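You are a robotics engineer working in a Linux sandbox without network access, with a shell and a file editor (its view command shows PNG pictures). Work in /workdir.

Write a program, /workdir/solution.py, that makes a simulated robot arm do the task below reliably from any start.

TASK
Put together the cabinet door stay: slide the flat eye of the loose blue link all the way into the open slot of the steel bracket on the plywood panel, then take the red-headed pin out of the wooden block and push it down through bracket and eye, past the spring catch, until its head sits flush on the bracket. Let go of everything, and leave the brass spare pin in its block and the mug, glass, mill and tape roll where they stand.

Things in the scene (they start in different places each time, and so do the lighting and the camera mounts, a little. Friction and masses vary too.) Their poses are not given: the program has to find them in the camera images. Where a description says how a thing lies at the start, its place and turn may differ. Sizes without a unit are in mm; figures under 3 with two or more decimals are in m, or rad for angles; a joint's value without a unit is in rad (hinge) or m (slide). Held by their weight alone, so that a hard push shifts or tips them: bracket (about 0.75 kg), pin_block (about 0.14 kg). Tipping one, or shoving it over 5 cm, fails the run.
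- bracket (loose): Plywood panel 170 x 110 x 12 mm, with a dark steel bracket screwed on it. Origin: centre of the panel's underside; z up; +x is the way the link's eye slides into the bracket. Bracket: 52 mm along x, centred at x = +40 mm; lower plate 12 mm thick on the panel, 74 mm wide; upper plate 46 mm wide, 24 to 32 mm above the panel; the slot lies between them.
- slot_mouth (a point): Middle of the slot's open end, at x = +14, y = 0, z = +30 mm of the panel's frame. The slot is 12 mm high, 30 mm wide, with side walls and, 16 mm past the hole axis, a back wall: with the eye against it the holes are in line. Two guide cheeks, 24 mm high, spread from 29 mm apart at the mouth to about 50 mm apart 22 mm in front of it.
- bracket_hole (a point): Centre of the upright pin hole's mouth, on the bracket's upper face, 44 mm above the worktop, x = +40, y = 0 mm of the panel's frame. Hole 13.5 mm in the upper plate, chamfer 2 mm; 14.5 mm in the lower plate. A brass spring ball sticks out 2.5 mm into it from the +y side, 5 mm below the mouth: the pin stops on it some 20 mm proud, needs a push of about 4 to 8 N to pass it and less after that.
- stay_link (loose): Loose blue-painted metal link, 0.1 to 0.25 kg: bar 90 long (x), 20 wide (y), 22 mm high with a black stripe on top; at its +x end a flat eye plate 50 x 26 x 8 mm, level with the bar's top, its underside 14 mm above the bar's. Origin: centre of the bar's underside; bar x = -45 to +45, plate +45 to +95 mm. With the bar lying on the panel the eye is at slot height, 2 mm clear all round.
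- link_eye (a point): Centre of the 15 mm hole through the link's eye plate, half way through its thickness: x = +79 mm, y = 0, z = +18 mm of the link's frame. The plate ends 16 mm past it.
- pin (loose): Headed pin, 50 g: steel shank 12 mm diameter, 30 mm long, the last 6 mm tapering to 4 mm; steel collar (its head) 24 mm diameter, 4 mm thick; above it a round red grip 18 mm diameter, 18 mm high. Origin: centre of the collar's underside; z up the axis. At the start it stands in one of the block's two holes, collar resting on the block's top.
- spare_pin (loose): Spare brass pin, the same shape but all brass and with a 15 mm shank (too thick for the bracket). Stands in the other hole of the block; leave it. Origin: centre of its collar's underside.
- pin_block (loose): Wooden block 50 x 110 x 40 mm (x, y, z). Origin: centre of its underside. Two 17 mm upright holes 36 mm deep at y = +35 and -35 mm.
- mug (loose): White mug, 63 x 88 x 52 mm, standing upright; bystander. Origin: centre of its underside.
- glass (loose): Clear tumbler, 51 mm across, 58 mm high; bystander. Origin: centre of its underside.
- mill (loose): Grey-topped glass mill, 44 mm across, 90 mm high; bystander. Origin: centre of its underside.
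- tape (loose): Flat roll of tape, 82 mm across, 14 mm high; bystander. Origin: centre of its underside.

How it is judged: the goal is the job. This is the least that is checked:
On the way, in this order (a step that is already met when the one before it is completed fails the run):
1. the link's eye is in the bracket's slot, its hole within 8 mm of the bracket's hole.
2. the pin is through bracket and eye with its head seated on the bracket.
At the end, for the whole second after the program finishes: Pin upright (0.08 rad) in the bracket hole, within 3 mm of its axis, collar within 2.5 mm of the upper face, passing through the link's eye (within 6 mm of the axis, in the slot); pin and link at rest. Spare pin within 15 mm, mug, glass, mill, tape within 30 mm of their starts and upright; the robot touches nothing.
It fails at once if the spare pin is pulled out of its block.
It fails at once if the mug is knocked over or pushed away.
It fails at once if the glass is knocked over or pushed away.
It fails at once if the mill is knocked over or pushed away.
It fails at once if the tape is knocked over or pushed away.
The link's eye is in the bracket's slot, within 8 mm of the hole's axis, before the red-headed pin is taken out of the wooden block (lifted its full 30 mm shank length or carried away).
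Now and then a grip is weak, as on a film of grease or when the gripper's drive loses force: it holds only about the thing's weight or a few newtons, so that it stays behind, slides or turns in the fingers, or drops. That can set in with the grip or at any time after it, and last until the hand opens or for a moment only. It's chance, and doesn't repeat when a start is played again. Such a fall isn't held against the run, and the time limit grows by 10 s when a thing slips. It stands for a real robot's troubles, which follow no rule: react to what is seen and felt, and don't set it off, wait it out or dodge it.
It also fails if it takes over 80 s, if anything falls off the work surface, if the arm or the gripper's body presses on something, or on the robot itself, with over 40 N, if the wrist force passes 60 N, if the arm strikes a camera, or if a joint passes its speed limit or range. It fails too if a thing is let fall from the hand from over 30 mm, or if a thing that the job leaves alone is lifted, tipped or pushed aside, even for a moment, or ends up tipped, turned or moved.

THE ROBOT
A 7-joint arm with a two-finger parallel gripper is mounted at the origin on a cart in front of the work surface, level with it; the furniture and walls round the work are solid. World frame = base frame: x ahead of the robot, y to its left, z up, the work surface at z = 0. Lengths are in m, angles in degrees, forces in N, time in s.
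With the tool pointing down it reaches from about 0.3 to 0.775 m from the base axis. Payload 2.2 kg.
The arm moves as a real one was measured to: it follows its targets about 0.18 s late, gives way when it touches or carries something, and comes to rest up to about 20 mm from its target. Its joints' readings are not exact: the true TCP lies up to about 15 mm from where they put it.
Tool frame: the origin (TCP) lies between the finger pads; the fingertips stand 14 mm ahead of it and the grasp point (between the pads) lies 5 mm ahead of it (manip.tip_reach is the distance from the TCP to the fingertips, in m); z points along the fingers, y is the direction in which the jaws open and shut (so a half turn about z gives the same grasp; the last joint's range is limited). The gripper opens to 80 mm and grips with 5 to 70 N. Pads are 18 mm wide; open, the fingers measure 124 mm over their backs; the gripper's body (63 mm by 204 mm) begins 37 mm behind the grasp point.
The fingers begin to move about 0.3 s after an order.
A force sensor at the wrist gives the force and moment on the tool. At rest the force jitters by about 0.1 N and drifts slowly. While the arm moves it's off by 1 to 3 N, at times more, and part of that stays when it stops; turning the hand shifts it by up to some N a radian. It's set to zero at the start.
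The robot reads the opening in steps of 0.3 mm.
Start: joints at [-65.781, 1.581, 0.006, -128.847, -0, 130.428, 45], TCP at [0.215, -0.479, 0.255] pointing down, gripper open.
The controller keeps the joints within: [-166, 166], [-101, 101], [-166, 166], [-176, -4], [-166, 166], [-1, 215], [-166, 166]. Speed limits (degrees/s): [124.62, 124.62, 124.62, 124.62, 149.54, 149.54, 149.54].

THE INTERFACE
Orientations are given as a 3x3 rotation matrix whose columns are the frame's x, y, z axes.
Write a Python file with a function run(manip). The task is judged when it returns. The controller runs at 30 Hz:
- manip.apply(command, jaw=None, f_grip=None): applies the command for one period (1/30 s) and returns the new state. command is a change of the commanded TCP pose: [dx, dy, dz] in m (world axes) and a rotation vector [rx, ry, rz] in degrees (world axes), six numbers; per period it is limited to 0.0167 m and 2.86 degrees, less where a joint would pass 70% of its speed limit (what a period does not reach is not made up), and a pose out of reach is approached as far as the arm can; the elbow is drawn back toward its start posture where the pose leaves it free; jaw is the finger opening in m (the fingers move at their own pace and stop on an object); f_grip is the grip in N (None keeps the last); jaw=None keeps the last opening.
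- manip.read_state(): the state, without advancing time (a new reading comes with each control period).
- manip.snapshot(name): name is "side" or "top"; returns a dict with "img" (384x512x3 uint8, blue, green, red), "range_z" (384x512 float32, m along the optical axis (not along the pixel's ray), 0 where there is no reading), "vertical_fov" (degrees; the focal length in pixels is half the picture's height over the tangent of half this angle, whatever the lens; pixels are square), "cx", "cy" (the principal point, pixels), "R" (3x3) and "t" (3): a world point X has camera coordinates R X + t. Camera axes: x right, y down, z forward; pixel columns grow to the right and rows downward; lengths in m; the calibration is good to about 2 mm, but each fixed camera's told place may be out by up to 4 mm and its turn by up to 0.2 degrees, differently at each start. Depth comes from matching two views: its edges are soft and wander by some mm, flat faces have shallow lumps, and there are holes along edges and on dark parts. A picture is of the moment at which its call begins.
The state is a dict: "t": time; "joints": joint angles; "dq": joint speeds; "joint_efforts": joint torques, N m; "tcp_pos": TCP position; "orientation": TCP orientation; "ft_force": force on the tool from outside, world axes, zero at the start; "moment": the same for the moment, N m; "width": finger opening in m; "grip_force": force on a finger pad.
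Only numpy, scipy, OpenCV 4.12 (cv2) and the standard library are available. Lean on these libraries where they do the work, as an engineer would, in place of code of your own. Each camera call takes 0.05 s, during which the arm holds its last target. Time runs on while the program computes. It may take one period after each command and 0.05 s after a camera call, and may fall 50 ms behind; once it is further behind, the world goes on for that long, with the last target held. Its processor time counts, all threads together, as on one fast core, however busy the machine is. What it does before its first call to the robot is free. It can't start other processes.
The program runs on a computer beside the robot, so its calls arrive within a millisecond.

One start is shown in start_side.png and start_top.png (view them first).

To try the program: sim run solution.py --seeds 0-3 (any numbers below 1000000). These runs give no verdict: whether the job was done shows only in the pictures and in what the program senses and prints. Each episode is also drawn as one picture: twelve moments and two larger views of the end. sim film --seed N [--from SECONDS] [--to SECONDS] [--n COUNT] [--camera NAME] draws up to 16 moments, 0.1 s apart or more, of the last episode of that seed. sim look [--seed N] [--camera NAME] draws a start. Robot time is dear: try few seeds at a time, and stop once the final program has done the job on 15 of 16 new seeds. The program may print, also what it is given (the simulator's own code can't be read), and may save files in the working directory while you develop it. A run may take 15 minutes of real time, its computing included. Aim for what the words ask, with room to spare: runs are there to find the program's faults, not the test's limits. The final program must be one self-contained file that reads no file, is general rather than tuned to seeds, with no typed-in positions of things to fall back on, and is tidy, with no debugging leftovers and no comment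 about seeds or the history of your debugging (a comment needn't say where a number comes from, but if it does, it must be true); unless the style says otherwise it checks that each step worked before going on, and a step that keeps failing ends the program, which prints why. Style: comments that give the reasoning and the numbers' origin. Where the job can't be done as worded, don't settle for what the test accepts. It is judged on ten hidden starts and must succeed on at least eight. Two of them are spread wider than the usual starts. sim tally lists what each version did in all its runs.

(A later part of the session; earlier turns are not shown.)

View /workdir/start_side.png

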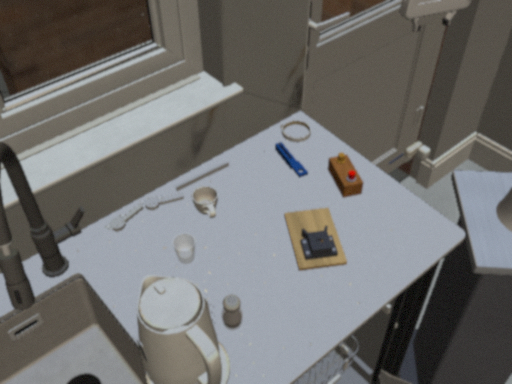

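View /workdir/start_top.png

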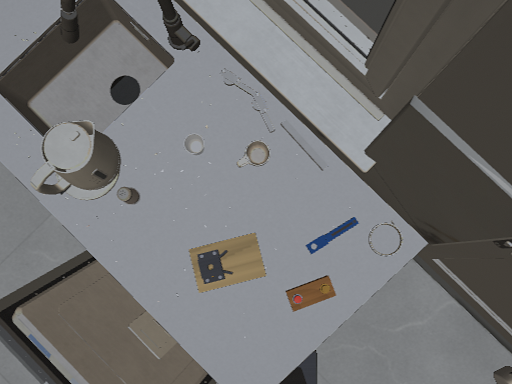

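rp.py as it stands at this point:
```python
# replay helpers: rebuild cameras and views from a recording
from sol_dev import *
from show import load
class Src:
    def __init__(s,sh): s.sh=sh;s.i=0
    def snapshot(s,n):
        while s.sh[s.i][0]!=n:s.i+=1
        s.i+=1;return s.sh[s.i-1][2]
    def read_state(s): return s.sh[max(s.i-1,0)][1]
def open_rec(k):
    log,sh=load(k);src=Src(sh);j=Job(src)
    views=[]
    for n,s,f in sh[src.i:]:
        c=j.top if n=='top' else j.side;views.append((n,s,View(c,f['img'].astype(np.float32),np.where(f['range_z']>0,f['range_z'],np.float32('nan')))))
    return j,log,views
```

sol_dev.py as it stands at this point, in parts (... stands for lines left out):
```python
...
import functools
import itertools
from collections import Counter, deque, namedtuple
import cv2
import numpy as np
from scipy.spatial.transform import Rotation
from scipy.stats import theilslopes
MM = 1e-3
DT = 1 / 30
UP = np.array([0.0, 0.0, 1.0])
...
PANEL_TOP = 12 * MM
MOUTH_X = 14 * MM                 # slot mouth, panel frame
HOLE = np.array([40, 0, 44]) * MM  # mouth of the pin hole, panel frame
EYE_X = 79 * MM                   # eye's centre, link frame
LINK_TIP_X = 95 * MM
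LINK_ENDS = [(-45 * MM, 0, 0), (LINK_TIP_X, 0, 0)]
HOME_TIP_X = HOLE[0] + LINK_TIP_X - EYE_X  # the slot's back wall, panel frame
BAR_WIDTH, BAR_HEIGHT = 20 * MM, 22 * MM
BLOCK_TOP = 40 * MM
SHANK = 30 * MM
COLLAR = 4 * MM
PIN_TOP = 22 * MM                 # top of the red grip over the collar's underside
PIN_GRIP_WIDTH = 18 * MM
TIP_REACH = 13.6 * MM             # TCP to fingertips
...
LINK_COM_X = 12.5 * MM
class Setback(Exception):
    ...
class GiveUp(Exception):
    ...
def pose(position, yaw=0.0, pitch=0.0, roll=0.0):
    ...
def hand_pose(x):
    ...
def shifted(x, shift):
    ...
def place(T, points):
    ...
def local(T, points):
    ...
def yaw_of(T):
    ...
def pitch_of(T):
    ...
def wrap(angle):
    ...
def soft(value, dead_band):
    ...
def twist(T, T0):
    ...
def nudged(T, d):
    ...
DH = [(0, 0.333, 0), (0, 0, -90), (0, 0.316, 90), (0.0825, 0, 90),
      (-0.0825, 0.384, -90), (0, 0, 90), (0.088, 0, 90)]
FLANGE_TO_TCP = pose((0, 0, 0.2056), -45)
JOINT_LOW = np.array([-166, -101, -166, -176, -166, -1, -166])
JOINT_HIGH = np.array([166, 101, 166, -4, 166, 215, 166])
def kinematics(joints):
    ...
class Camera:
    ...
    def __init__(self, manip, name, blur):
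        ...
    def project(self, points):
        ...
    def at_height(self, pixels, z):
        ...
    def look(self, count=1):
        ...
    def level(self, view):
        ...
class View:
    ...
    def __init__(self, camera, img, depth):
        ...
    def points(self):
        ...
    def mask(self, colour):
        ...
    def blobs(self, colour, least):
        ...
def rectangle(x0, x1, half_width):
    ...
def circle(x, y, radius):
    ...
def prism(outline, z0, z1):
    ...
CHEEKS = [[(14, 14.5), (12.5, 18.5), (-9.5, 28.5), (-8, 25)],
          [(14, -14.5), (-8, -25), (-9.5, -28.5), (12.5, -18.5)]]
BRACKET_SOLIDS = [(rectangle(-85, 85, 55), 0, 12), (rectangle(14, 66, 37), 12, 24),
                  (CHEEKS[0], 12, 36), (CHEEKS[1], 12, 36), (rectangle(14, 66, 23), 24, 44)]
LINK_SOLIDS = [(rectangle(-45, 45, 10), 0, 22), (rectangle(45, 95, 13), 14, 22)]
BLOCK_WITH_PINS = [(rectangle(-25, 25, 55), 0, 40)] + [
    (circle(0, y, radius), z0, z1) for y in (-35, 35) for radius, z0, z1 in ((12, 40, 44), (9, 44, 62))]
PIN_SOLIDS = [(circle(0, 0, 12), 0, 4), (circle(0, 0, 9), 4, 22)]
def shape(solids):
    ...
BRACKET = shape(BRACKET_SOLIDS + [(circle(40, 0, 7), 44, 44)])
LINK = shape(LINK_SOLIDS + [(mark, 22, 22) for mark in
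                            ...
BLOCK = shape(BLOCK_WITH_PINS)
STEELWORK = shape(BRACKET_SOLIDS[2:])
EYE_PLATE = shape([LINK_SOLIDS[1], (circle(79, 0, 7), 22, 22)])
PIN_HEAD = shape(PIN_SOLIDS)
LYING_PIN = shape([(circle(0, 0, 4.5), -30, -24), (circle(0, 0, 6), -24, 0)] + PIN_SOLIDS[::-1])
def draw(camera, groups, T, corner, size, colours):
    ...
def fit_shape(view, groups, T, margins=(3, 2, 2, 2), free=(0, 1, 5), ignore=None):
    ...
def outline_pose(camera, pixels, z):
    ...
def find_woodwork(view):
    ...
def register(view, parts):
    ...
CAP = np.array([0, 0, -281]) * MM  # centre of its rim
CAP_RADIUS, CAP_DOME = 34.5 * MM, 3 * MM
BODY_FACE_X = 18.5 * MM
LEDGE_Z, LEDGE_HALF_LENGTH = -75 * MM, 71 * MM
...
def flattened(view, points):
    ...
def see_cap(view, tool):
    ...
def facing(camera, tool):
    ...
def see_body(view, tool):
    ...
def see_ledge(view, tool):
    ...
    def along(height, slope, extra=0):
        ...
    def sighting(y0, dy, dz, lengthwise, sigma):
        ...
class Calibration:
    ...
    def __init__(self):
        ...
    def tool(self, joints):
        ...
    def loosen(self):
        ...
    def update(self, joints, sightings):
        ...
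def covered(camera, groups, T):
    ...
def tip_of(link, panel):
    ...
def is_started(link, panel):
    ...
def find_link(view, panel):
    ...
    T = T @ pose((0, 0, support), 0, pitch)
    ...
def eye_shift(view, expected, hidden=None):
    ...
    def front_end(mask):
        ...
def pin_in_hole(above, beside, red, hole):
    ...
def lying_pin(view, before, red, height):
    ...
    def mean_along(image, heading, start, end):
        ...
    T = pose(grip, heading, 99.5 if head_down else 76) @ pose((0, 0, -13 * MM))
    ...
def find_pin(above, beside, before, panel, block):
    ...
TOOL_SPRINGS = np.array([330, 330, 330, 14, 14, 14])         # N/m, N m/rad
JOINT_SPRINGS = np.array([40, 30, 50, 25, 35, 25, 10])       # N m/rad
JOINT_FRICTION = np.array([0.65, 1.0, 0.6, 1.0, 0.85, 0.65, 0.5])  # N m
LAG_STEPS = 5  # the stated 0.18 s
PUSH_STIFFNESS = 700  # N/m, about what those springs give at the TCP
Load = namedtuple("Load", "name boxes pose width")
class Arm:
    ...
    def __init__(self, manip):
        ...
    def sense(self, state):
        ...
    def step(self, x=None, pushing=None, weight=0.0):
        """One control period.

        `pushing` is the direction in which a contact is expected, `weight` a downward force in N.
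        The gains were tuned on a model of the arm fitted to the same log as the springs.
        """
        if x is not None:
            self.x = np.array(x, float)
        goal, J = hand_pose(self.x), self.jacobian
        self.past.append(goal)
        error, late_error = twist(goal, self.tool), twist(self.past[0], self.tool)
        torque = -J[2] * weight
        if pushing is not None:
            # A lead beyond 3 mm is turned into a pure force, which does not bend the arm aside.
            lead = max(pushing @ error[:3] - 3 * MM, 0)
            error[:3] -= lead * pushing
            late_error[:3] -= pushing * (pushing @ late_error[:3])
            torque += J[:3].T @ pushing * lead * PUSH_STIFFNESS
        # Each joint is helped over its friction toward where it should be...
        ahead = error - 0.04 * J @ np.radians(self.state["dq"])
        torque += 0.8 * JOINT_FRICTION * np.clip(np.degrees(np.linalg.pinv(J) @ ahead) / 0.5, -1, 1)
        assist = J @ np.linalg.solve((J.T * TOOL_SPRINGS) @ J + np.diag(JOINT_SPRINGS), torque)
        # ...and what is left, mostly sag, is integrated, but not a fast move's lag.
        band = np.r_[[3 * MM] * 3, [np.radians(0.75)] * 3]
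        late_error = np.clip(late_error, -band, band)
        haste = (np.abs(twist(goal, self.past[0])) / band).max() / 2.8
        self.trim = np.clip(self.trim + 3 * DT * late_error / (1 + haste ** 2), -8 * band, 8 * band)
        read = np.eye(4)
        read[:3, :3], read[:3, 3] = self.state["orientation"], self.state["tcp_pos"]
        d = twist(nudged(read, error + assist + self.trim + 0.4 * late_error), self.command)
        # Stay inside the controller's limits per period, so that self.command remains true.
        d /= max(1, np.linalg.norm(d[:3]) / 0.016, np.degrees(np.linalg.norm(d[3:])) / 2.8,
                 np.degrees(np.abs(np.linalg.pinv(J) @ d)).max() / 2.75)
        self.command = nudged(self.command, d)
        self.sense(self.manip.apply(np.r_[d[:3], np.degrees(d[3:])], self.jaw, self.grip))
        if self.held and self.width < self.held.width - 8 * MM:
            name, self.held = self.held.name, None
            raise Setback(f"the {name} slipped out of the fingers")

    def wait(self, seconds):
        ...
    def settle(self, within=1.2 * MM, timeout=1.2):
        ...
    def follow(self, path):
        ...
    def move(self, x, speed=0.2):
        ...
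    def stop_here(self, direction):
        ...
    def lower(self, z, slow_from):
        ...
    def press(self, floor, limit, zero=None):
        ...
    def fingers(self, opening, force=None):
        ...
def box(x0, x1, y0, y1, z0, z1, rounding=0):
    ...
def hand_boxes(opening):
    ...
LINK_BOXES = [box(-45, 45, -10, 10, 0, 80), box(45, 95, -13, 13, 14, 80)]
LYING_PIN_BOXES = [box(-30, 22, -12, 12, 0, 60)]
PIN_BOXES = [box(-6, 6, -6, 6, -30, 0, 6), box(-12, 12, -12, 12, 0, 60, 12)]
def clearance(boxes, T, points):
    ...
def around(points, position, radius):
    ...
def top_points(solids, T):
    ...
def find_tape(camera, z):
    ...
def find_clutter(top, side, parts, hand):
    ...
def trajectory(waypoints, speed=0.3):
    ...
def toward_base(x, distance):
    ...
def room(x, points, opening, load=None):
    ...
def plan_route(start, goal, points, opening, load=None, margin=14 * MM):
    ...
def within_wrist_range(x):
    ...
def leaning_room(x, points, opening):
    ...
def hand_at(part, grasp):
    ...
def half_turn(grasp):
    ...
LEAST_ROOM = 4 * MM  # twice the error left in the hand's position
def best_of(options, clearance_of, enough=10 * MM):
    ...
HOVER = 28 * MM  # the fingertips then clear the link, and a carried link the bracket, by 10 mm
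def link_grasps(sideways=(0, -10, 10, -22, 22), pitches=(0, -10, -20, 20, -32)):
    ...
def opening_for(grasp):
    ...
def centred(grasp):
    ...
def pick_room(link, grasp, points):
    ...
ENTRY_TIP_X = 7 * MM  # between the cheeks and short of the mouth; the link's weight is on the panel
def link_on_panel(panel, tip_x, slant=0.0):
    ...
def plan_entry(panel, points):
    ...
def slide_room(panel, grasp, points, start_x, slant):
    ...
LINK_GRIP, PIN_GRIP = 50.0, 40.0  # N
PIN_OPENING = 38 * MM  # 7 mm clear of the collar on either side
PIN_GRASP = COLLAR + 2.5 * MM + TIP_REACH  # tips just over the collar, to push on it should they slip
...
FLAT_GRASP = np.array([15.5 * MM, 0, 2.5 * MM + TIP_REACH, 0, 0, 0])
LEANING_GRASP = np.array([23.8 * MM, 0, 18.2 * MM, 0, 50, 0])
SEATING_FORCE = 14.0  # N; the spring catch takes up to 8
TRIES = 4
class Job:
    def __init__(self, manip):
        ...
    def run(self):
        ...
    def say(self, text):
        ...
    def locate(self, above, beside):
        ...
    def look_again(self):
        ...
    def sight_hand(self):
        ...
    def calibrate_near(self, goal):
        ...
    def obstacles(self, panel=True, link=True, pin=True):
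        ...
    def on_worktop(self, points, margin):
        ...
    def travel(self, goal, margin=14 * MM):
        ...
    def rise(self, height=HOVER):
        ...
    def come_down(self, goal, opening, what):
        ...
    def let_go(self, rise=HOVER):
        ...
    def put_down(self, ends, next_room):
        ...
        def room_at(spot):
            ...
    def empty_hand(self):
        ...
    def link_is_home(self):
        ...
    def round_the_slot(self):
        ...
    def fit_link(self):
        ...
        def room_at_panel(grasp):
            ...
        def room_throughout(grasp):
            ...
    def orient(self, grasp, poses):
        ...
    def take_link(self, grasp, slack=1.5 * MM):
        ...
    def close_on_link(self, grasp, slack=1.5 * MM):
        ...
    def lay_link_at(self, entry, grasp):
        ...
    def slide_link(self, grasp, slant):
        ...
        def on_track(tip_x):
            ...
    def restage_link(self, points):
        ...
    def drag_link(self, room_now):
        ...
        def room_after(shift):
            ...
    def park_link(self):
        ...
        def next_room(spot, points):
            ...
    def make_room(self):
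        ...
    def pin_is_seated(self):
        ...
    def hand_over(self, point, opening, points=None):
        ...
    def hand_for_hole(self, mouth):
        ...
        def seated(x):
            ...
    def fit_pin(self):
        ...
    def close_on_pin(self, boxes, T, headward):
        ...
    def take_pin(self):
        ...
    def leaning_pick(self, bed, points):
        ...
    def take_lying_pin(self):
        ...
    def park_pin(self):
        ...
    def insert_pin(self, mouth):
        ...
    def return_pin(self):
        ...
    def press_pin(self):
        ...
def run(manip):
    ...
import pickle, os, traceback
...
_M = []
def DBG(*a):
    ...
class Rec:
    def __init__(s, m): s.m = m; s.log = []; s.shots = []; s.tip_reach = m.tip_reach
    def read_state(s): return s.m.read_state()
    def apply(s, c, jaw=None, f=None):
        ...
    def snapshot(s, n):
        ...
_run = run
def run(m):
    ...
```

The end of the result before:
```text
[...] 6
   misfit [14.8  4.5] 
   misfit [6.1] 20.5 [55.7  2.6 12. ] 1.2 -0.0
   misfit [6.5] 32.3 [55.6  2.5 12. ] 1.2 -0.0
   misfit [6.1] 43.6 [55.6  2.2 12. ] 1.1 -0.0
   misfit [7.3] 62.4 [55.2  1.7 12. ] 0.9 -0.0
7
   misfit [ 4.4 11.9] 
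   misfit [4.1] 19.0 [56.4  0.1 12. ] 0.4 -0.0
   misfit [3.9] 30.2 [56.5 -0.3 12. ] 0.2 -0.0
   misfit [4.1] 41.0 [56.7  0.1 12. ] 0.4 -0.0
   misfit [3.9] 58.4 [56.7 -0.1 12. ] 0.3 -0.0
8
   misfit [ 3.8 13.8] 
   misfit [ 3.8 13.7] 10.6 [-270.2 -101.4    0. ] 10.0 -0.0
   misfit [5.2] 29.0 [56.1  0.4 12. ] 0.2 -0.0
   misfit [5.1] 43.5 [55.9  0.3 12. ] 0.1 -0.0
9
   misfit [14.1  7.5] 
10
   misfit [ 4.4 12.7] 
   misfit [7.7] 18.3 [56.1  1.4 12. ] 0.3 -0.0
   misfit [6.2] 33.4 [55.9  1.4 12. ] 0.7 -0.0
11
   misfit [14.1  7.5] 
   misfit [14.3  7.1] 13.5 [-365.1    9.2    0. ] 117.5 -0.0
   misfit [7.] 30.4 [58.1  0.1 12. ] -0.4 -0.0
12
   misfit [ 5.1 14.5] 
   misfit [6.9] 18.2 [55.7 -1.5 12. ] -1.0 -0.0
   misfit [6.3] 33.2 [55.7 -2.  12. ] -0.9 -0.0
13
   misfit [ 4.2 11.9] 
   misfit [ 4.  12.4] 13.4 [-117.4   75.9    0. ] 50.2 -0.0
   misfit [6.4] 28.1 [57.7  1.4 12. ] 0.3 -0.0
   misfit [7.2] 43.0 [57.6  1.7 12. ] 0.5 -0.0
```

```bash
cd /workdir && for s in 105 48 84; do sim run sol_dev.py --seeds $s | grep -v -e ' slide ' -e 'link misfit' -e '  drag' -e 'link back'; done; sim tally | tail -2
```

```text
seed 105: ran (46.58 s, 2.29 s of it while the program computed)
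  peaks (forces smoothed over 0.04 s; joint_speed as a share of its limit): {'wrist_N': 14.25, 'joint_speed': 0.58}
  printed:
    0.52 located [508.1 150.3  90.2] [ 567.3  -34.1 -169.9] [ 654.6 -197.4 -151.4] tip [-393.4  -61.7    0. ] block [-190.7  -52.5   -4. ]
      0.0 s: sliding the link in
    0.96 plan [-36.    0.   23.6   0.    0.    0. ] -0.1 0 14.5
    1.26 restage [ 36.  -22.   20.9   0.   20.    0. ] -9.1
    1.83 drag [ 643.6 -203.4   35.6  -41.3    0.     0. ] [-70.5  25.7  -0. ] 15.2
      0.0 s: drawing the link 75 mm out into the open
    4.57 sight [ 0.9  1.2 -8.8] [0.6 1.  1.2] [-2.2] [-5.3  4.7 -8.3  0.7  1.2 -0.1]
    6.10 sight [-1.6  1.8 -1.5] [-1.7 -1.3 -1.1] [-0.9] [-4.4  5.1 -9.5  0.5  0.8 -0.1]
    13.78 located [508.1 150.3  90.2] [ 567.3  -34.1 -169.9] [ 584.5 -171.  -151.6] tip [-366.5    8.6    0. ] block [-190.8  -52.4   -4. ]
     13.4 s: sliding the link in
    13.91 plan [10.   0.  23.6  0.   0.   0. ] 6.5 0 14.5
    15.97 sight [ 1.  -0.5  0.4] [-4.7  4.6 -8.3  0.5  0.9 -0.1]
    17.54 closed 19.5 50.0
    22.49 sight [ 1.5 -0.5 -3. ] [-0.4 -1.4  1.5] [-1.9] [-6.   0.6 -8.  -0.1  1.2 -0.1]
    22.49 eye [-6.7 -0.   0. ] [-0.2  0.   0. ] 8.6
    23.96 laid True [-0.6  0.1 -0.7]
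    24.96 panel moved [0.3 0.2 0. ]
    26.43 slid [55.8 -0.  12.1] [-2.1  0.2  1. ]
    30.30 located [508.2 150.3  90.2] [ 567.3  -34.1 -169.9] [508.8 113.8  89.9] tip [58.5 -1.  12. ] block [-190.8  -52.4   -4. ]
     30.0 s: seating the pin
    32.43 sight [ 0.1 -0.  -0. ] [-0.2 -0.6  0.5] [-1.6] [-5.8  2.1 -8.3  0.1  1.2 -0. ]
    34.20 closed 17.1 40.0
    37.47 sight [ 1.4  0.2 -0. ] [ 0.2 -0.4 -0.5] [-0.1] [-4.7 -0.1 -8.1 -0.3  1.2 -0. ]
    41.07 pressed [508.4 190.7  61.1] [-1.9  0.1 14.6]
    41.07 proud [ 0.4  0.5 -3.4]
    45.17 located [508.2 150.5  90.2] [ 568.1  -33.8 -170.8] [508.9 113.8  90.2] tip [58.3 -0.6 12. ] bracket [-0.3 -0.6 -1.5]
     44.9 s: done: the link is home and the pin is seated
    END 45.2 rec 14
seed 105 drawn, picture: /workdir/pics/film_17_105.png
1 run
seed 48: ran (36.18 s, 1.15 s of it while the program computed)
  peaks (forces smoothed over 0.04 s; joint_speed as a share of its limit): {'wrist_N': 18.58, 'joint_speed': 0.4}
  printed:
    0.58 located [533.8  70.2 101. ] [ 533.9 -107.4  155.3] [ 639.5 -144.    40.6] tip [-183.6 -145.7    0. ] block [-186.    13.1   -4. ]
      0.0 s: sliding the link in
    0.91 plan [10.  22.  25.9  0.  20.   0. ] 5.3 15 14.4
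    3.77 sight [ 0.8 -2.5 -7.5] [-0.8 -2.1 -4.2] [2.] [-6.8  2.4 -8.4  0.9  1.5 -0.1]
    5.54 sight [1.4 0.6 0.8] [] [] [-7.3  1.5 -8.6  0.7  1.6 -0.4]
    8.14 closed 19.5 50.0
    11.47 sight [-0.5  0.3  0.3] [] [0.] [-7.1 -2.4 -7.8 -0.1  1.5 -0.6]
    11.47 eye [-6.8 -0.2  0. ] [-1.6 -1.5 -0. ] 11.1
    13.51 laid True [-0.4 -0.2 -0.2]
    14.59 panel moved [-0.2 -0.1  0. ]
    16.23 slid [56.4  0.  12. ] [-4.1 -0.6  5. ]
    19.96 located [533.7  70.4 101. ] [ 533.9 -107.4  155.4] [542.9  32.7 101.8] tip [56.2 -0.5 12. ] block [-186.2   13.1   -4. ]
     19.6 s: seating the pin
    21.96 sight [-0.  -0.6 -0.1] [-0.3 -0.5  0.5] [2.] [-7.1  1.6 -8.1  0.7  1.6 -0.4]
    24.23 closed 17.1 40.0
    27.26 sight [-0.4  0.3 -0.8] [ 0.3 -0.1  0. ] [0.4] [-7.8 -0.9 -8.1  0.2  1.7 -0.2]
    30.99 pressed [524.8 109.3  65.9] [-4.2 -1.7 16.3]
    30.99 proud [-1.4 -0.5  1.7]
    34.81 located [533.7  70.6 101. ] [ 535.7 -107.4  153.6] [542.9  32.7 101.8] tip [56.1 -0.5 12. ] bracket [-0.3 -1.1 -1.7]
     34.5 s: done: the link is home and the pin is seated
    END 34.8 rec 15
seed 48 drawn, picture: /workdir/pics/film_18_48.png
1 run
seed 84: ran (49.98 s, 1.32 s of it while the program computed)
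  peaks (forces smoothed over 0.04 s; joint_speed as a share of its limit): {'wrist_N': 16.54, 'joint_speed': 0.53}
  printed:
    0.53 located [632.5 270.7 112. ] [ 542.5  -76.  -177.2] [665.1   1.4 107.1] tip [-167.3   62.6    0. ] block [-361.5  225.    -4. ]
      0.0 s: sliding the link in
    0.82 plan [-36.    0.   25.9   0.  -20.    0. ] 1.1 0 70.3
    1.05 restage [-36.  22.  20.   0. -10.   0.] 7.2
      0.0 s: moving the link to where it can be gripped better
    4.22 sight [ 0.4 -2.3 -9.9] [1.3 0.7 1.8] [-2.5] [-7.1  0.1 -9.5  0.4  1.5 -0.2]
    5.78 sight [-0.3  0.4  0. ] [ 0.5  0.3 -0. ] [-1.6] [-7.8  1.9 -9.   0.7  1.4 -0.1]
    8.22 closed 23.0 45.2
    9.34 park [609.1  29.7 167.1] 20.8
    16.52 located [632.6 270.7 112. ] [ 542.5  -76.  -177.2] [611.3  39.8 151.6] tip [-133.   166.7    0. ] block [-361.5  224.9   -4. ]
     16.1 s: sliding the link in
    16.64 plan [-18.   0.  20.   0. -10.   0.] 14.6 0 70.3
    19.39 sight [-0.2  0.1  1.3] [-8.4  0.7 -8.2  0.5  1.5 -0.2]
    20.96 closed 19.8 50.0
    23.56 sight [0.3 0.4 1.1] [ 1.1  0.8 -1.1] [-0.4] [-7.4  0.4 -9.2  0.4  1.5 -0.1]
    23.56 eye [-4.3  0.4  0. ] [-0.2 -0.5 -0. ] 7.0
    24.96 laid True [-0.  -0.1 -0.3]
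    26.01 panel moved [-0.3 -0.2  0. ]
    27.57 slid [55.6 -0.5 12. ] [-3.7 -0.6  5.1]
    32.12 located [632.5 270.8 112. ] [ 542.5  -76.  -177.2] [648.4 234.8 112.6] tip [55.6 -0.2 12. ] block [-361.6  224.9   -4. ]
     31.8 s: seating the pin
    34.02 sight [-0.6 -0.7  0.6] [ 0.  -0.2  1.5] [0.3] [-8.6  1.8 -7.7  0.7  1.4 -0.4]
    36.19 closed 17.1 40.0
    40.46 sight [-0.7  1.  -0.1] [-0.8 -1.9 -2.8] [-1.2] [-6.6 -1.8 -9.  -0.3  1.5 -0.1]
    43.89 pressed [617.5 307.7  66.8] [-4.3 -2.7 16.3]
    43.89 proud [ 0.1 -0.4  1.9]
    48.56 located [632.4 270.9 111.9] [ 544.3  -76.  -175.1] [648.5 234.9 112.5] tip [55.6 -0.4 12. ] bracket [-0.3 -0.3 -0.9]
     48.2 s: done: the link is home and the pin is seated
    END 48.6 rec 16
seed 84 drawn, picture: /workdir/pics/film_19_84.png
1 run
version 9, sol_dev.py: 3 runs, on seeds 48,84,105; peak wrist force 19 N, highest fall 0 mm, largest shift of a thing to be left alone 4 mm
The program as it stands hasn't run.
```

```bash
cd /workdir && cat > t20.py <<'E'
from rp import *
import sys
for k,t0 in((15,24.23),(16,36.19)):
    log,_=load(k);L=[s for s in log if t0-.1<s['t']<t0+2];p0=L[3]['tcp_pos'];f0=L[0]['ft_force'];q0=L[3]['joints'];R0=L[3]['orientation'];c=np.zeros(6)
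    print(k,q0)
    for i,s in enumerate(L):
        c+=s['c']
        if i%3==0:print(round(s['t'],2),(s['tcp_pos']-p0)*1e3,np.degrees(Rotation.from_matrix(s['orientation']@R0.T).as_rotvec()),'cmd',c*[1e3,1e3,1e3,1,1,1],'dq',s['joints']-q0,s['ft_force']-f0)
E
python t20.py; cat fake.py; cat t5.py
```

```text
15 [  -4.    27.5   -3.6 -125.4    2.8  154.4  -54.5]
24.16 [-0.1 -0.1  0. ] [-0.1  0.   0. ] cmd [-0.  -0.   0.1  0.   0.   0. ] dq [ 0.1  0.  -0.1 -0.   0.  -0.   0. ] [0. 0. 0.]
24.26 [0. 0. 0.] [0. 0. 0.] cmd [-0.   0.   0.3 -0.1  0.  -0. ] dq [0. 0. 0. 0. 0. 0. 0.] [-0.   0.1  0.2]
24.36 [ 0.  -0.1  0. ] [-0. -0.  0.] cmd [-0.7  0.2  2.8 -0.1  0.1 -0.1] dq [-0.1 -0.   0.1  0.  -0.1  0.   0. ] [ 0.   0.1 -0. ]
24.46 [ 0.1 -0.1  0.1] [-0.1 -0.   0. ] cmd [-2.1  0.3  7.9  0.   0.3 -0. ] dq [-0.1  0.   0.1  0.  -0.2  0.   0.2] [-0.1  0.1 -0.3]
24.56 [0.5 0.1 0.4] [-0.  -0.1  0. ] cmd [-3.3  0.4 12.9 -0.   0.5 -0. ] dq [-0.2 -0.   0.2  0.  -0.3  0.   0.2] [ 0.1 -0.1 -0.7]
24.66 [ 1.3 -0.1  2.3] [-0.1 -0.2  0. ] cmd [-4.3  0.6 18.  -0.1  0.5 -0.2] dq [-0.2 -0.2  0.2  0.  -0.4  0.   0.2] [-0.5 -0.1 -1.1]
24.76 [ 2.5 -0.4  6. ] [-0.2 -0.5  0. ] cmd [-5.9  0.7 22.6  0.   0.6 -0. ] dq [-0.3 -0.6  0.2  0.  -0.6 -0.2  0.4] [-0.3  0.1 -0.9]
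24.86 [ 3.1 -0.4 10.7] [-0.1 -0.5 -0. ] cmd [-7.   0.8 27.2 -0.   0.7 -0.1] dq [-0.3 -1.2  0.2  0.  -0.6 -0.7  0.5] [-0.1  0.5 -1.3]
24.96 [ 3.4 -0.5 16. ] [-0.1 -0.4  0. ] cmd [-7.7  1.  31.5 -0.1  0.8 -0.2] dq [-0.4 -1.9  0.3  0.  -0.7 -1.5  0.5] [-0.3  0.3 -0.6]
25.06 [ 3.7 -0.7 21.2] [-0.1 -0.3 -0. ] cmd [-8.4  1.1 35.3 -0.   0.8 -0.1] dq [-0.4 -2.5  0.3  0.  -0.9 -2.2  0.6] [-0.2  0.2 -0.5]
25.16 [ 3.9 -0.6 25.9] [-0.1 -0.3 -0. ] cmd [-9.   1.1 39.  -0.   0.8 -0. ] dq [-0.4 -3.1  0.3  0.  -1.  -2.8  0.7] [ 0.1  0.1 -1. ]
25.26 [ 4.  -0.5 30. ] [-0.1 -0.4 -0. ] cmd [-9.7  1.1 42.9 -0.1  0.9 -0.1] dq [-0.5 -3.6  0.3 -0.  -1.  -3.2  0.7] [ 0.2  0.1 -0.7]
25.36 [ 3.8 -0.6 33.8] [-0.1 -0.3 -0. ] cmd [-10.3   1.2  46.8  -0.1   0.9  -0.2] dq [-0.5 -4.1  0.4 -0.1 -1.2 -3.6  0.8] [-0.   0.1 -0.8]
25.46 [ 3.3 -0.4 37.4] [-0.1 -0.3 -0. ] cmd [-11.    1.1  49.8  -0.    0.9  -0.1] dq [-0.5 -4.7  0.4 -0.2 -1.3 -4.1  0.9] [-0.2  0.2 -1.2]
25.56 [ 2.7 -0.3 41.1] [-0.  -0.3 -0.1] cmd [-11.5   1.1  51.1  -0.2   0.7  -0.1] dq [-0.6 -5.2  0.4 -0.4 -1.3 -4.5  0.9] [-0.1 -0.2 -0.8]
25.66 [ 2.3 -0.5 44.1] [-0.1 -0.4 -0. ] cmd [-10.3   1.   49.9  -0.1   0.8  -0.2] dq [-0.6 -5.7  0.5 -0.6 -1.4 -4.7  1. ] [-0.   0.3 -0.5]
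25.76 [ 1.7 -0.6 45.6] [-0.1 -0.4 -0.1] cmd [-10.7   1.1  54.6  -0.    1.2  -0.1] dq [-0.7 -5.9  0.5 -0.7 -1.5 -4.7  1.1] [-0.1  0.2 -0.2]
25.86 [ 0.7 -0.3 45.9] [-0.  -0.1 -0.1] cmd [-12.5   5.5  61.   -0.4   1.2  -0.7] dq [-0.7 -6.   0.5 -0.7 -1.5 -5.1  1.1] [-0.   0.4 -1. ]
25.96 [ 0.1  0.3 48.4] [-0.1  0.1 -0.3] cmd [-14.1  17.9  68.4  -0.4   1.1  -0.7] dq [-0.7 -6.4  0.6 -0.8 -1.8 -5.7  1.5] [ 0.3  0.  -1.3]
26.06 [ 0.2  4.6 53.9] [-0.2  0.1 -0.6] cmd [-16.5  40.2  71.5  -0.4   0.6  -0.8] dq [-0.7 -7.2  1.  -0.9 -2.3 -6.3  2.7] [ 0.2 -0.9 -1.2]
26.16 [ 0.1 16.9 60.7] [-0.1 -0.1 -0.8] cmd [-20.2  68.3  70.9  -0.6  -0.   -0.8] dq [-0.1 -8.3  1.6 -1.4 -2.7 -6.7  4.5] [ 0.2 -1.4 -0.4]
16 [ -10.8   27.8   -0.7 -124.6   -0.1  153.9  125.3]
36.09 [-0.  0. -0.] [-0.  0. -0.] cmd [ 0.  -0.  -0.1 -0.   0.  -0. ] dq [ 0. -0. -0.  0. -0. -0.  0.] [0. 0. 0.]
36.19 [0. 0. 0.] [0. 0. 0.] cmd [ 0.  -0.  -0.3 -0.  -0.  -0. ] dq [0. 0. 0. 0. 0. 0. 0.] [0.1 0.  0.1]
36.29 [ 0. -0.  0.] [ 0. -0. -0.] cmd [-0.4  0.   1.2 -0.   0.   0. ] dq [-0.  0.  0.  0. -0.  0. -0.] [-0.1 -0.   0.4]
36.39 [ 0. -0.  0.] [ 0. -0.  0.] cmd [-1.6  0.2  5.1  0.   0.2  0. ] dq [-0. -0.  0.  0. -0.  0. -0.] [-0.1  0.   0.3]
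36.49 [ 0. -0.  0.] [ 0. -0.  0.] cmd [-2.9  0.5 10.8  0.1  0.5  0. ] dq [-0. -0.  0.  0.  0.  0. -0.] [-0.1  0.1  0.2]
36.59 [ 0.2 -0.1  0.4] [-0.  -0.1  0. ] cmd [-3.7  0.6 16.2  0.1  0.5  0. ] dq [-0. -0.  0.  0. -0.  0. -0.] [-0.2  0.  -0.1]
36.69 [ 1.2 -0.3  2.7] [-0.  -0.3  0. ] cmd [-4.8  0.8 20.9  0.1  0.5  0.1] dq [-0.  -0.3  0.   0.  -0.   0.  -0. ] [-0.  -0.2 -0.2]
36.79 [ 2.2 -0.6  6.5] [-0.1 -0.4 -0. ] cmd [-6.2  1.2 25.5  0.1  0.7  0.1] dq [-0.  -0.7  0.   0.  -0.  -0.2 -0. ] [-0.3 -0.  -0.5]
36.89 [ 2.6 -0.7 11.2] [-0.1 -0.4 -0. ] cmd [-7.   1.3 30.   0.1  0.7  0.1] dq [-0.  -1.3  0.   0.  -0.  -0.9 -0. ] [-0.4  0.3 -0.8]
36.99 [ 2.9 -0.7 16.4] [-0.  -0.3 -0. ] cmd [-7.7  1.4 34.6  0.   0.8  0.1] dq [-0.  -1.9  0.   0.  -0.  -1.6 -0. ] [-0.3 -0.1 -0.2]
37.09 [ 3.2 -0.8 21.5] [-0.  -0.3 -0. ] cmd [-8.4  1.5 39.1  0.   0.8  0.1] dq [-0.  -2.6  0.   0.  -0.  -2.3 -0. ] [-0.4  0.1 -0.6]
37.19 [ 3.5 -0.8 26.4] [-0.  -0.3 -0. ] cmd [-9.1  1.6 43.1 -0.   0.8  0.1] dq [-0.  -3.2  0.  -0.   0.  -2.9 -0. ] [-0.  -0.2  0.1]
37.29 [ 3.7 -0.8 31. ] [-0.  -0.3 -0. ] cmd [-9.7  1.6 47.1 -0.   0.9  0.1] dq [-0.  -3.7  0.  -0.1  0.  -3.4 -0. ] [-0.1 -0.1 -0.5]
37.39 [ 3.4 -0.8 35.1] [-0.  -0.3 -0. ] cmd [-10.4   1.7  50.3  -0.1   0.9   0.1] dq [-0.  -4.3  0.  -0.2 -0.  -3.8 -0. ] [-0.3  0.3 -0.3]
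37.49 [ 2.9 -0.7 38.9] [-0.  -0.3 -0. ] cmd [-11.    1.7  52.3  -0.1   0.8   0.1] dq [-0.  -4.8  0.  -0.3 -0.  -4.3 -0. ] [ 0.2  0.  -0.8]
37.59 [ 2.3 -0.5 42.2] [-0.  -0.3 -0. ] cmd [-11.    1.6  52.1  -0.2   0.7   0.2] dq [-0.  -5.3  0.  -0.5 -0.  -4.6 -0. ] [-0.2  0.2 -0.2]
37.69 [ 1.7 -0.4 44.2] [-0.  -0.4 -0. ] cmd [-10.4   1.3  54.3  -0.1   1.2   0.2] dq [-0.  -5.7  0.  -0.7 -0.  -4.6 -0. ] [ 0.1 -0.   0. ]
37.79 [ 0.9 -0.2 44.8] [ 0.  -0.2 -0. ] cmd [-10.9   2.6  60.5  -0.2   1.2   0.3] dq [-0.  -5.8  0.  -0.8 -0.  -4.8 -0. ] [ 0.1  0.  -0.3]
37.89 [ 0.   0.  46.5] [ 0.1  0.  -0. ] cmd [-9.5 12.8 67.6 -0.5  1.1  1.5] dq [-0.  -6.1  0.  -0.8 -0.  -5.4 -0. ] [-0.1 -0.5 -0.9]
37.99 [ 0.5  2.7 51. ] [0.2 0.1 0.3] cmd [-7.  31.9 73.  -0.6  1.1  3.3] dq [-0.  -6.6  0.3 -0.8 -0.  -6.  -0.2] [-0.4 -0.8 -0.9]
38.09 [ 2.7 12.3 57.8] [ 0.3 -0.   1.4] cmd [-2.3 59.2 73.9 -0.8  0.9  6.4] dq [ 0.3 -7.5  0.9 -0.8 -0.1 -6.7 -0.2] [-1.  -2.  -0.1]
"""Offline stand-in of the arm, fitted to my own logs, for tuning the follower."""
import numpy as np
from kin import *
from scipy.spatial.transform import Rotation as Ro
MS=[4.97,.647,3.23,3.59,1.23,1.67,1.5]
CM=[(0,0,-.048),(0,-.029,0),(.0275,.039,-.0665),(-.053,.104,.027),(-.012,.041,-.038),(.06,-.014,-.0105),(0,0,.1)]
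Q0=np.radians([-65.781,1.581,.006,-128.847,0,130.428,45])
def mass(q,arm):
    F=frames(np.degrees(q));M=np.eye(7)*arm
    Z=np.array([T[:3,2] for T in F[:7]]);O=np.array([T[:3,3] for T in F[:7]])
    for i in range(7):
        c=F[i][:3,:3]@CM[i]+O[i];J=np.cross(Z,c-O);J[i+1:]=0;W=Z.copy();W[i+1:]=0
        M+=MS[i]*J@J.T+.006*MS[i]*W@W.T
    return M
class Fake:
    tip_reach=.0136
    def __init__(s,F=(1.1,1.3,.9,1.2,.6,.45,.5),kx=400,kr=15,delay=2,dsc=1,arm=.2,kq=1,null=.012):
        s.__dict__.update(F=np.array(F),delay=delay,dsc=dsc,arm=arm,null=null)
        s.Kx=np.r_[[kx]*3,[kr]*3];s.Kq=np.array([40,30,50,25,35,25,10.])*kq
        s.qc=Q0.copy();s.q=Q0+np.radians([0,.105,0,-.087,0,0,0]);s.v=np.zeros(7);s.t=0;s.buf=[Q0.copy()]*6;s.f=np.zeros(7);s.load=0;s.bias=np.zeros(7)
        T=frames(np.degrees(Q0))[-1];s.p=T[:3,3];s.R=T[:3,:3]
    def read_state(s):
        T=frames(np.degrees(s.q))[-1]
        return dict(t=s.t,joints=np.degrees(s.q),dq=np.degrees(s.v),tcp_pos=T[:3,3],orientation=T[:3,:3],ft_force=np.zeros(3),moment=np.zeros(3),width=.08,grip_force=0)
    def apply(s,c,jaw=None,f_grip=None):
        c=np.array(c);s.p=s.p+c[:3];s.R=Ro.from_rotvec(c[3:],degrees=True).as_matrix()@s.R
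        q=s.qc.copy()
        for k in range(2):
            T=frames(np.degrees(q))[-1];J=jac(np.degrees(q));P=np.linalg.pinv(J)
            q+=P@np.r_[s.p-T[:3,3],Ro.from_matrix(s.R@T[:3,:3].T).as_rotvec()]
            if k==0:
                n=np.eye(7)-P@J;q+=n[:,2]/n[2,2]*(-q[2])*s.null
        s.qc=q;s.buf=s.buf[1:]+[q];qc=s.buf[-1-s.delay]
        J=jac(np.degrees(s.q));M=mass(s.q,s.arm);Kp=J.T@(s.Kx[:,None]*J)+np.diag(s.Kq)
        Kd=(J.T@(np.array([37,37,37,2,2,2.])[:,None]*J)+np.diag([4,6,5,5,3,2,1.]))*s.dsc
        h=1/120;A=np.linalg.inv(M+h*Kd)
        for _ in range(4):
            v=A@(M@s.v+h*(Kp@(qc-s.q)-J[2]*s.load+s.bias+s.f))
            for it in range(6):
                for j in range(7):
                    f=min(max(s.f[j]-v[j]/(h*A[j,j]),-s.F[j]),s.F[j]);v+=A[:,j]*h*(f-s.f[j]);s.f[j]=f
            s.v=v;s.q=s.q+h*v
        s.t+=1/30
        return s.read_state()
import re,sys,types
src=open('sol_dev.py').read()
old=src[src.index("        joint_error = np.degrees"):src.index("        assist =")]
src=src.replace(old,'''        ahead = error - P['td'] * J @ np.radians(self.state["dq"])
        torque += P['kf'] * JOINT_FRICTION * np.clip(np.degrees(np.linalg.pinv(J) @ ahead) / P['eps'], -1, 1)
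''').replace("3 * DT * late_error","P['ki'] * DT * late_error").replace("0.5 * late_error","P['kp'] * late_error").replace(".max() / 2\n",".max() / P['tv']\n")
src=src.replace("[0.8, 1.0, 0.7, 0.9, 0.85, 0.55, 0.5]","[0.65, 1.0, 0.6, 1.0, 0.85, 0.65, 0.5]")
exec(src);P=dict(kf=.9,eps=.35,td=.05,kp=.4,ki=3,tv=2)
from fake import Fake
from multiprocessing import Pool
np.set_printoptions(precision=2,suppress=True,linewidth=200)
def ev(a):
    p,seed=a;P.update(p);r=np.random.default_rng(seed)
    m=Fake(F=np.array([.65,.98,.6,1.05,.86,.65,.52])*np.exp(r.normal(0,.22,7)),kx=[330,400][seed%2],kr=14,dsc=[1.05,.93][seed%2],arm=[.08,.03][seed%2],delay=2+seed%2);m.bias=np.array([.4,1.55,0,-.9,0,-.1,0])*r.normal(1,.3,7)
    A=Arm(m);E=[];V=[];st=A.step
    def step(x=None,y=None): st(x,y);E.append((twist(A.past[-1],A.tool),twist(A.past[0],A.tool)));V.append(A.position.copy())
    A.step=step;out=[]
    def hold():
        for _ in range(20):A.step()
        e=np.array([x[0] for x in E[-20:]]);d=np.linalg.norm(e[:,:3],axis=1)*1e3+np.linalg.norm(e[:,3:],axis=1)*57*1.5;return d[12],d[-1]
    def lat(n,ax):
        e=np.array([x[1] for x in E[-n:]]);e[:,ax]=0;return (np.linalg.norm(e[:,:3],axis=1)*1e3+np.linalg.norm(e[:,3:],axis=1)*57*1.5).max(),np.linalg.norm(np.diff(V[-n:],2,axis=0),axis=1).mean()*2e4
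    mv=lambda x,s=.3:A.move(np.array(x+[0.]),s)
    mv([.55,-.1,.06,70,0]);out+=hold()
    for i in range(25):A.step(A.x-[0,0,.0016,0,0,0],-UP)
    out+=[*lat(20,2),*hold()];m.load=1.7
    mv([.55,-.1,.06,70,0]);mv([.5,.15,.06,95,0]);out+=hold()
    mv([.503,.148,.06,95,0]);out+=hold()
    for i in range(45):A.step(A.x-[0,0,.0007,0,0,0],-UP)
    out+=lat(35,2);hold()
    for i in range(60):A.step(A.x+[0.0002,.0008,0,0,0,0],np.array([.24,.97,0]))
    out+=lat(55,1)
    return out
if __name__=='__main__':
  with Pool(4) as Q:
    def sc(p):
        o=np.array(Q.map(ev,[(p,s) for s in range(8)]));return np.sqrt((o**2).mean()),o.mean(0)
    print(sc(dict(kf=1.1,eps=.25,td=.08,kp=.5,ki=3,tv=2)))
    p=dict(P);best,o=sc(p);print(p,best,o)
    for it in range(3):
        for k in p:
            for f in(1.4,1/1.4) if k!='kf' else (1.15,1/1.15):
                q=dict(p);q[k]=round(q[k]*f,3);b,o=sc(q)
                if b<best-.01:best,p=b,q;print(p,round(b,2),o,flush=True);break
```

```bash
cd /workdir && cat > t21.py <<'E'
src=open('sol_dev.py').read()
old=src[src.index("        torque += 0.8 * JOINT"):src.index("        assist =")]
src=src.replace(old,'''        Ji = np.linalg.pinv(J)
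        urge = np.degrees(Ji @ ahead) / P['eps'] + P['ff'] * np.clip(np.degrees(Ji @ twist(goal, self.past[-2])) / DT / P['v0'], -1, 1)
        torque += 0.8 * JOINT_FRICTION * np.clip(urge, -P['cap'], P['cap'])
''')
exec(src);P=dict(eps=.5,ff=0,v0=.5,cap=1)
from fake import Fake
from multiprocessing import Pool
np.set_printoptions(precision=2,suppress=True,linewidth=200)
def ev(a):
    p,seed=a;P.update(p);r=np.random.default_rng(seed)
    m=Fake(F=np.array([.65,.98,.6,1.05,.86,.65,.52])*np.exp(r.normal(0,.22,7)),kx=[330,400][seed%2],kr=14,dsc=[1.05,.93][seed%2],arm=[.08,.03][seed%2],delay=2+seed%2);m.bias=np.array([.4,1.55,0,-.9,0,-.1,0])*r.normal(1,.3,7)
    A=Arm(m);E=[];V=[];st=A.step
    def step(x=None,y=None): st(x,y);E.append((twist(A.past[-1],A.tool),twist(A.past[0],A.tool)));V.append(A.position.copy())
    A.step=step;out=[]
    def hold():
        for _ in range(20):A.step()
        e=np.array([x[0] for x in E[-20:]]);d=np.linalg.norm(e[:,:3],axis=1)*1e3+np.linalg.norm(e[:,3:],axis=1)*57*1.5;return d[12],d[-1]
    def lat(n,ax):
        e=np.array([x[1] for x in E[-n:]]);e[:,ax]=0;return (np.linalg.norm(e[:,:3],axis=1)*1e3).max(),
    mv=lambda x,s=.3:A.move(np.array(x+[0.]),s)
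    R=r.uniform(.45,.68)
    mv([R,-.1,.09,70,0]);out+=hold()
    for i in range(25):A.step(A.x-[0,0,.0012,0,0,0])
    out+=[*lat(20,2),*hold()];m.load=.5
    A.move(A.x+[0,0,.044,0,0,0],.08);out+=lat(40,2)
    mv([.5,.15,.06,95,0]);out+=hold()
    mv([.503,.148,.06,95,0]);out+=hold()
    for i in range(45):A.step(A.x-[0,0,.0007,0,0,0],-UP)
    out+=lat(35,2);hold()
    for i in range(60):A.step(A.x+[0.0002,.0008,0,0,0,0],np.array([.24,.97,0]))
    out+=lat(55,1)
    return out
if __name__=='__main__':
  with Pool(4) as Q:
    print('hold hold | down lat, hold hold | LIFT | hold hold | hold hold | press | slide')
    for p in [dict(eps=.5,ff=0,v0=.5,cap=1)]+[dict(eps=.5,ff=ff,v0=v0,cap=cap) for ff in(.5,1) for v0 in (.3,1) for cap in (1,1.4,1.8)]:
        o=np.array(Q.map(ev,[(p,s) for s in range(12)]));print(p,round(np.sqrt((o**2).mean()),2),o.mean(0),o[:,5].max(),flush=True)
E
time python t21.py
```

```text
hold hold | down lat, hold hold | LIFT | hold hold | hold hold | press | slide
{'eps': 0.5, 'ff': 0, 'v0': 0.5, 'cap': 1} 2.28 [4.08 2.44 1.78 1.81 1.61 3.03 2.5  2.22 1.25 1.02 1.56 1.58] 4.430315492746127
{'eps': 0.5, 'ff': 0.5, 'v0': 0.3, 'cap': 1} 2.27 [4.11 2.43 1.58 2.35 1.81 2.71 2.4  2.24 1.43 1.04 1.26 1.47] 4.354151443276082
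{'eps': 0.5, 'ff': 0.5, 'v0': 0.3, 'cap': 1.4} 2.17 [3.87 2.13 1.9  2.28 1.84 1.95 2.61 1.92 1.51 0.98 1.17 1.54] 3.271868798625106
{'eps': 0.5, 'ff': 0.5, 'v0': 0.3, 'cap': 1.8} 2.14 [3.61 1.92 2.19 2.19 1.91 1.77 2.73 1.86 1.4  1.04 1.26 1.51] 2.5466091896529086
{'eps': 0.5, 'ff': 0.5, 'v0': 1, 'cap': 1} 2.27 [4.11 2.43 1.53 2.29 1.83 2.72 2.52 2.29 1.3  1.04 1.25 1.48] 4.3903181375921445
{'eps': 0.5, 'ff': 0.5, 'v0': 1, 'cap': 1.4} 2.15 [3.87 2.13 1.82 2.18 1.86 1.97 2.62 1.97 1.43 0.98 1.15 1.56] 3.2037521619412055
{'eps': 0.5, 'ff': 0.5, 'v0': 1, 'cap': 1.8} 2.12 [3.61 1.92 2.11 2.11 1.86 1.78 2.79 1.9  1.32 0.93 1.19 1.57] 2.557821570701108
{'eps': 0.5, 'ff': 1, 'v0': 0.3, 'cap': 1} 2.34 [4.11 2.43 1.71 2.57 1.81 2.66 2.3  2.16 1.99 1.37 1.4  1.48] 4.339855633265373
{'eps': 0.5, 'ff': 1, 'v0': 0.3, 'cap': 1.4} 2.34 [3.89 2.11 2.   2.65 2.01 1.83 2.8  1.96 2.1  1.58 1.62 1.3 ] 3.1547114262701297
{'eps': 0.5, 'ff': 1, 'v0': 0.3, 'cap': 1.8} 2.36 [3.66 1.95 2.52 2.43 2.02 1.7  3.08 1.87 2.12 1.6  1.74 1.33] 2.2108847409167467
{'eps': 0.5, 'ff': 1, 'v0': 1, 'cap': 1} 2.3 [4.11 2.43 1.63 2.46 1.83 2.59 2.49 2.32 1.69 1.26 1.17 1.47] 4.3672984897154565
{'eps': 0.5, 'ff': 1, 'v0': 1, 'cap': 1.4} 2.22 [3.9  2.13 1.92 2.47 2.01 1.56 2.77 1.98 1.7  1.27 1.23 1.25] 3.097120931293358
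{'eps': 0.5, 'ff': 1, 'v0': 1, 'cap': 1.8} 2.29 [3.66 1.92 2.32 2.34 2.1  1.63 3.11 1.86 1.78 1.54 1.31 1.46] 2.2234004556077234

real	1m7.069s
user	4m6.362s
sys	0m0.378s
```

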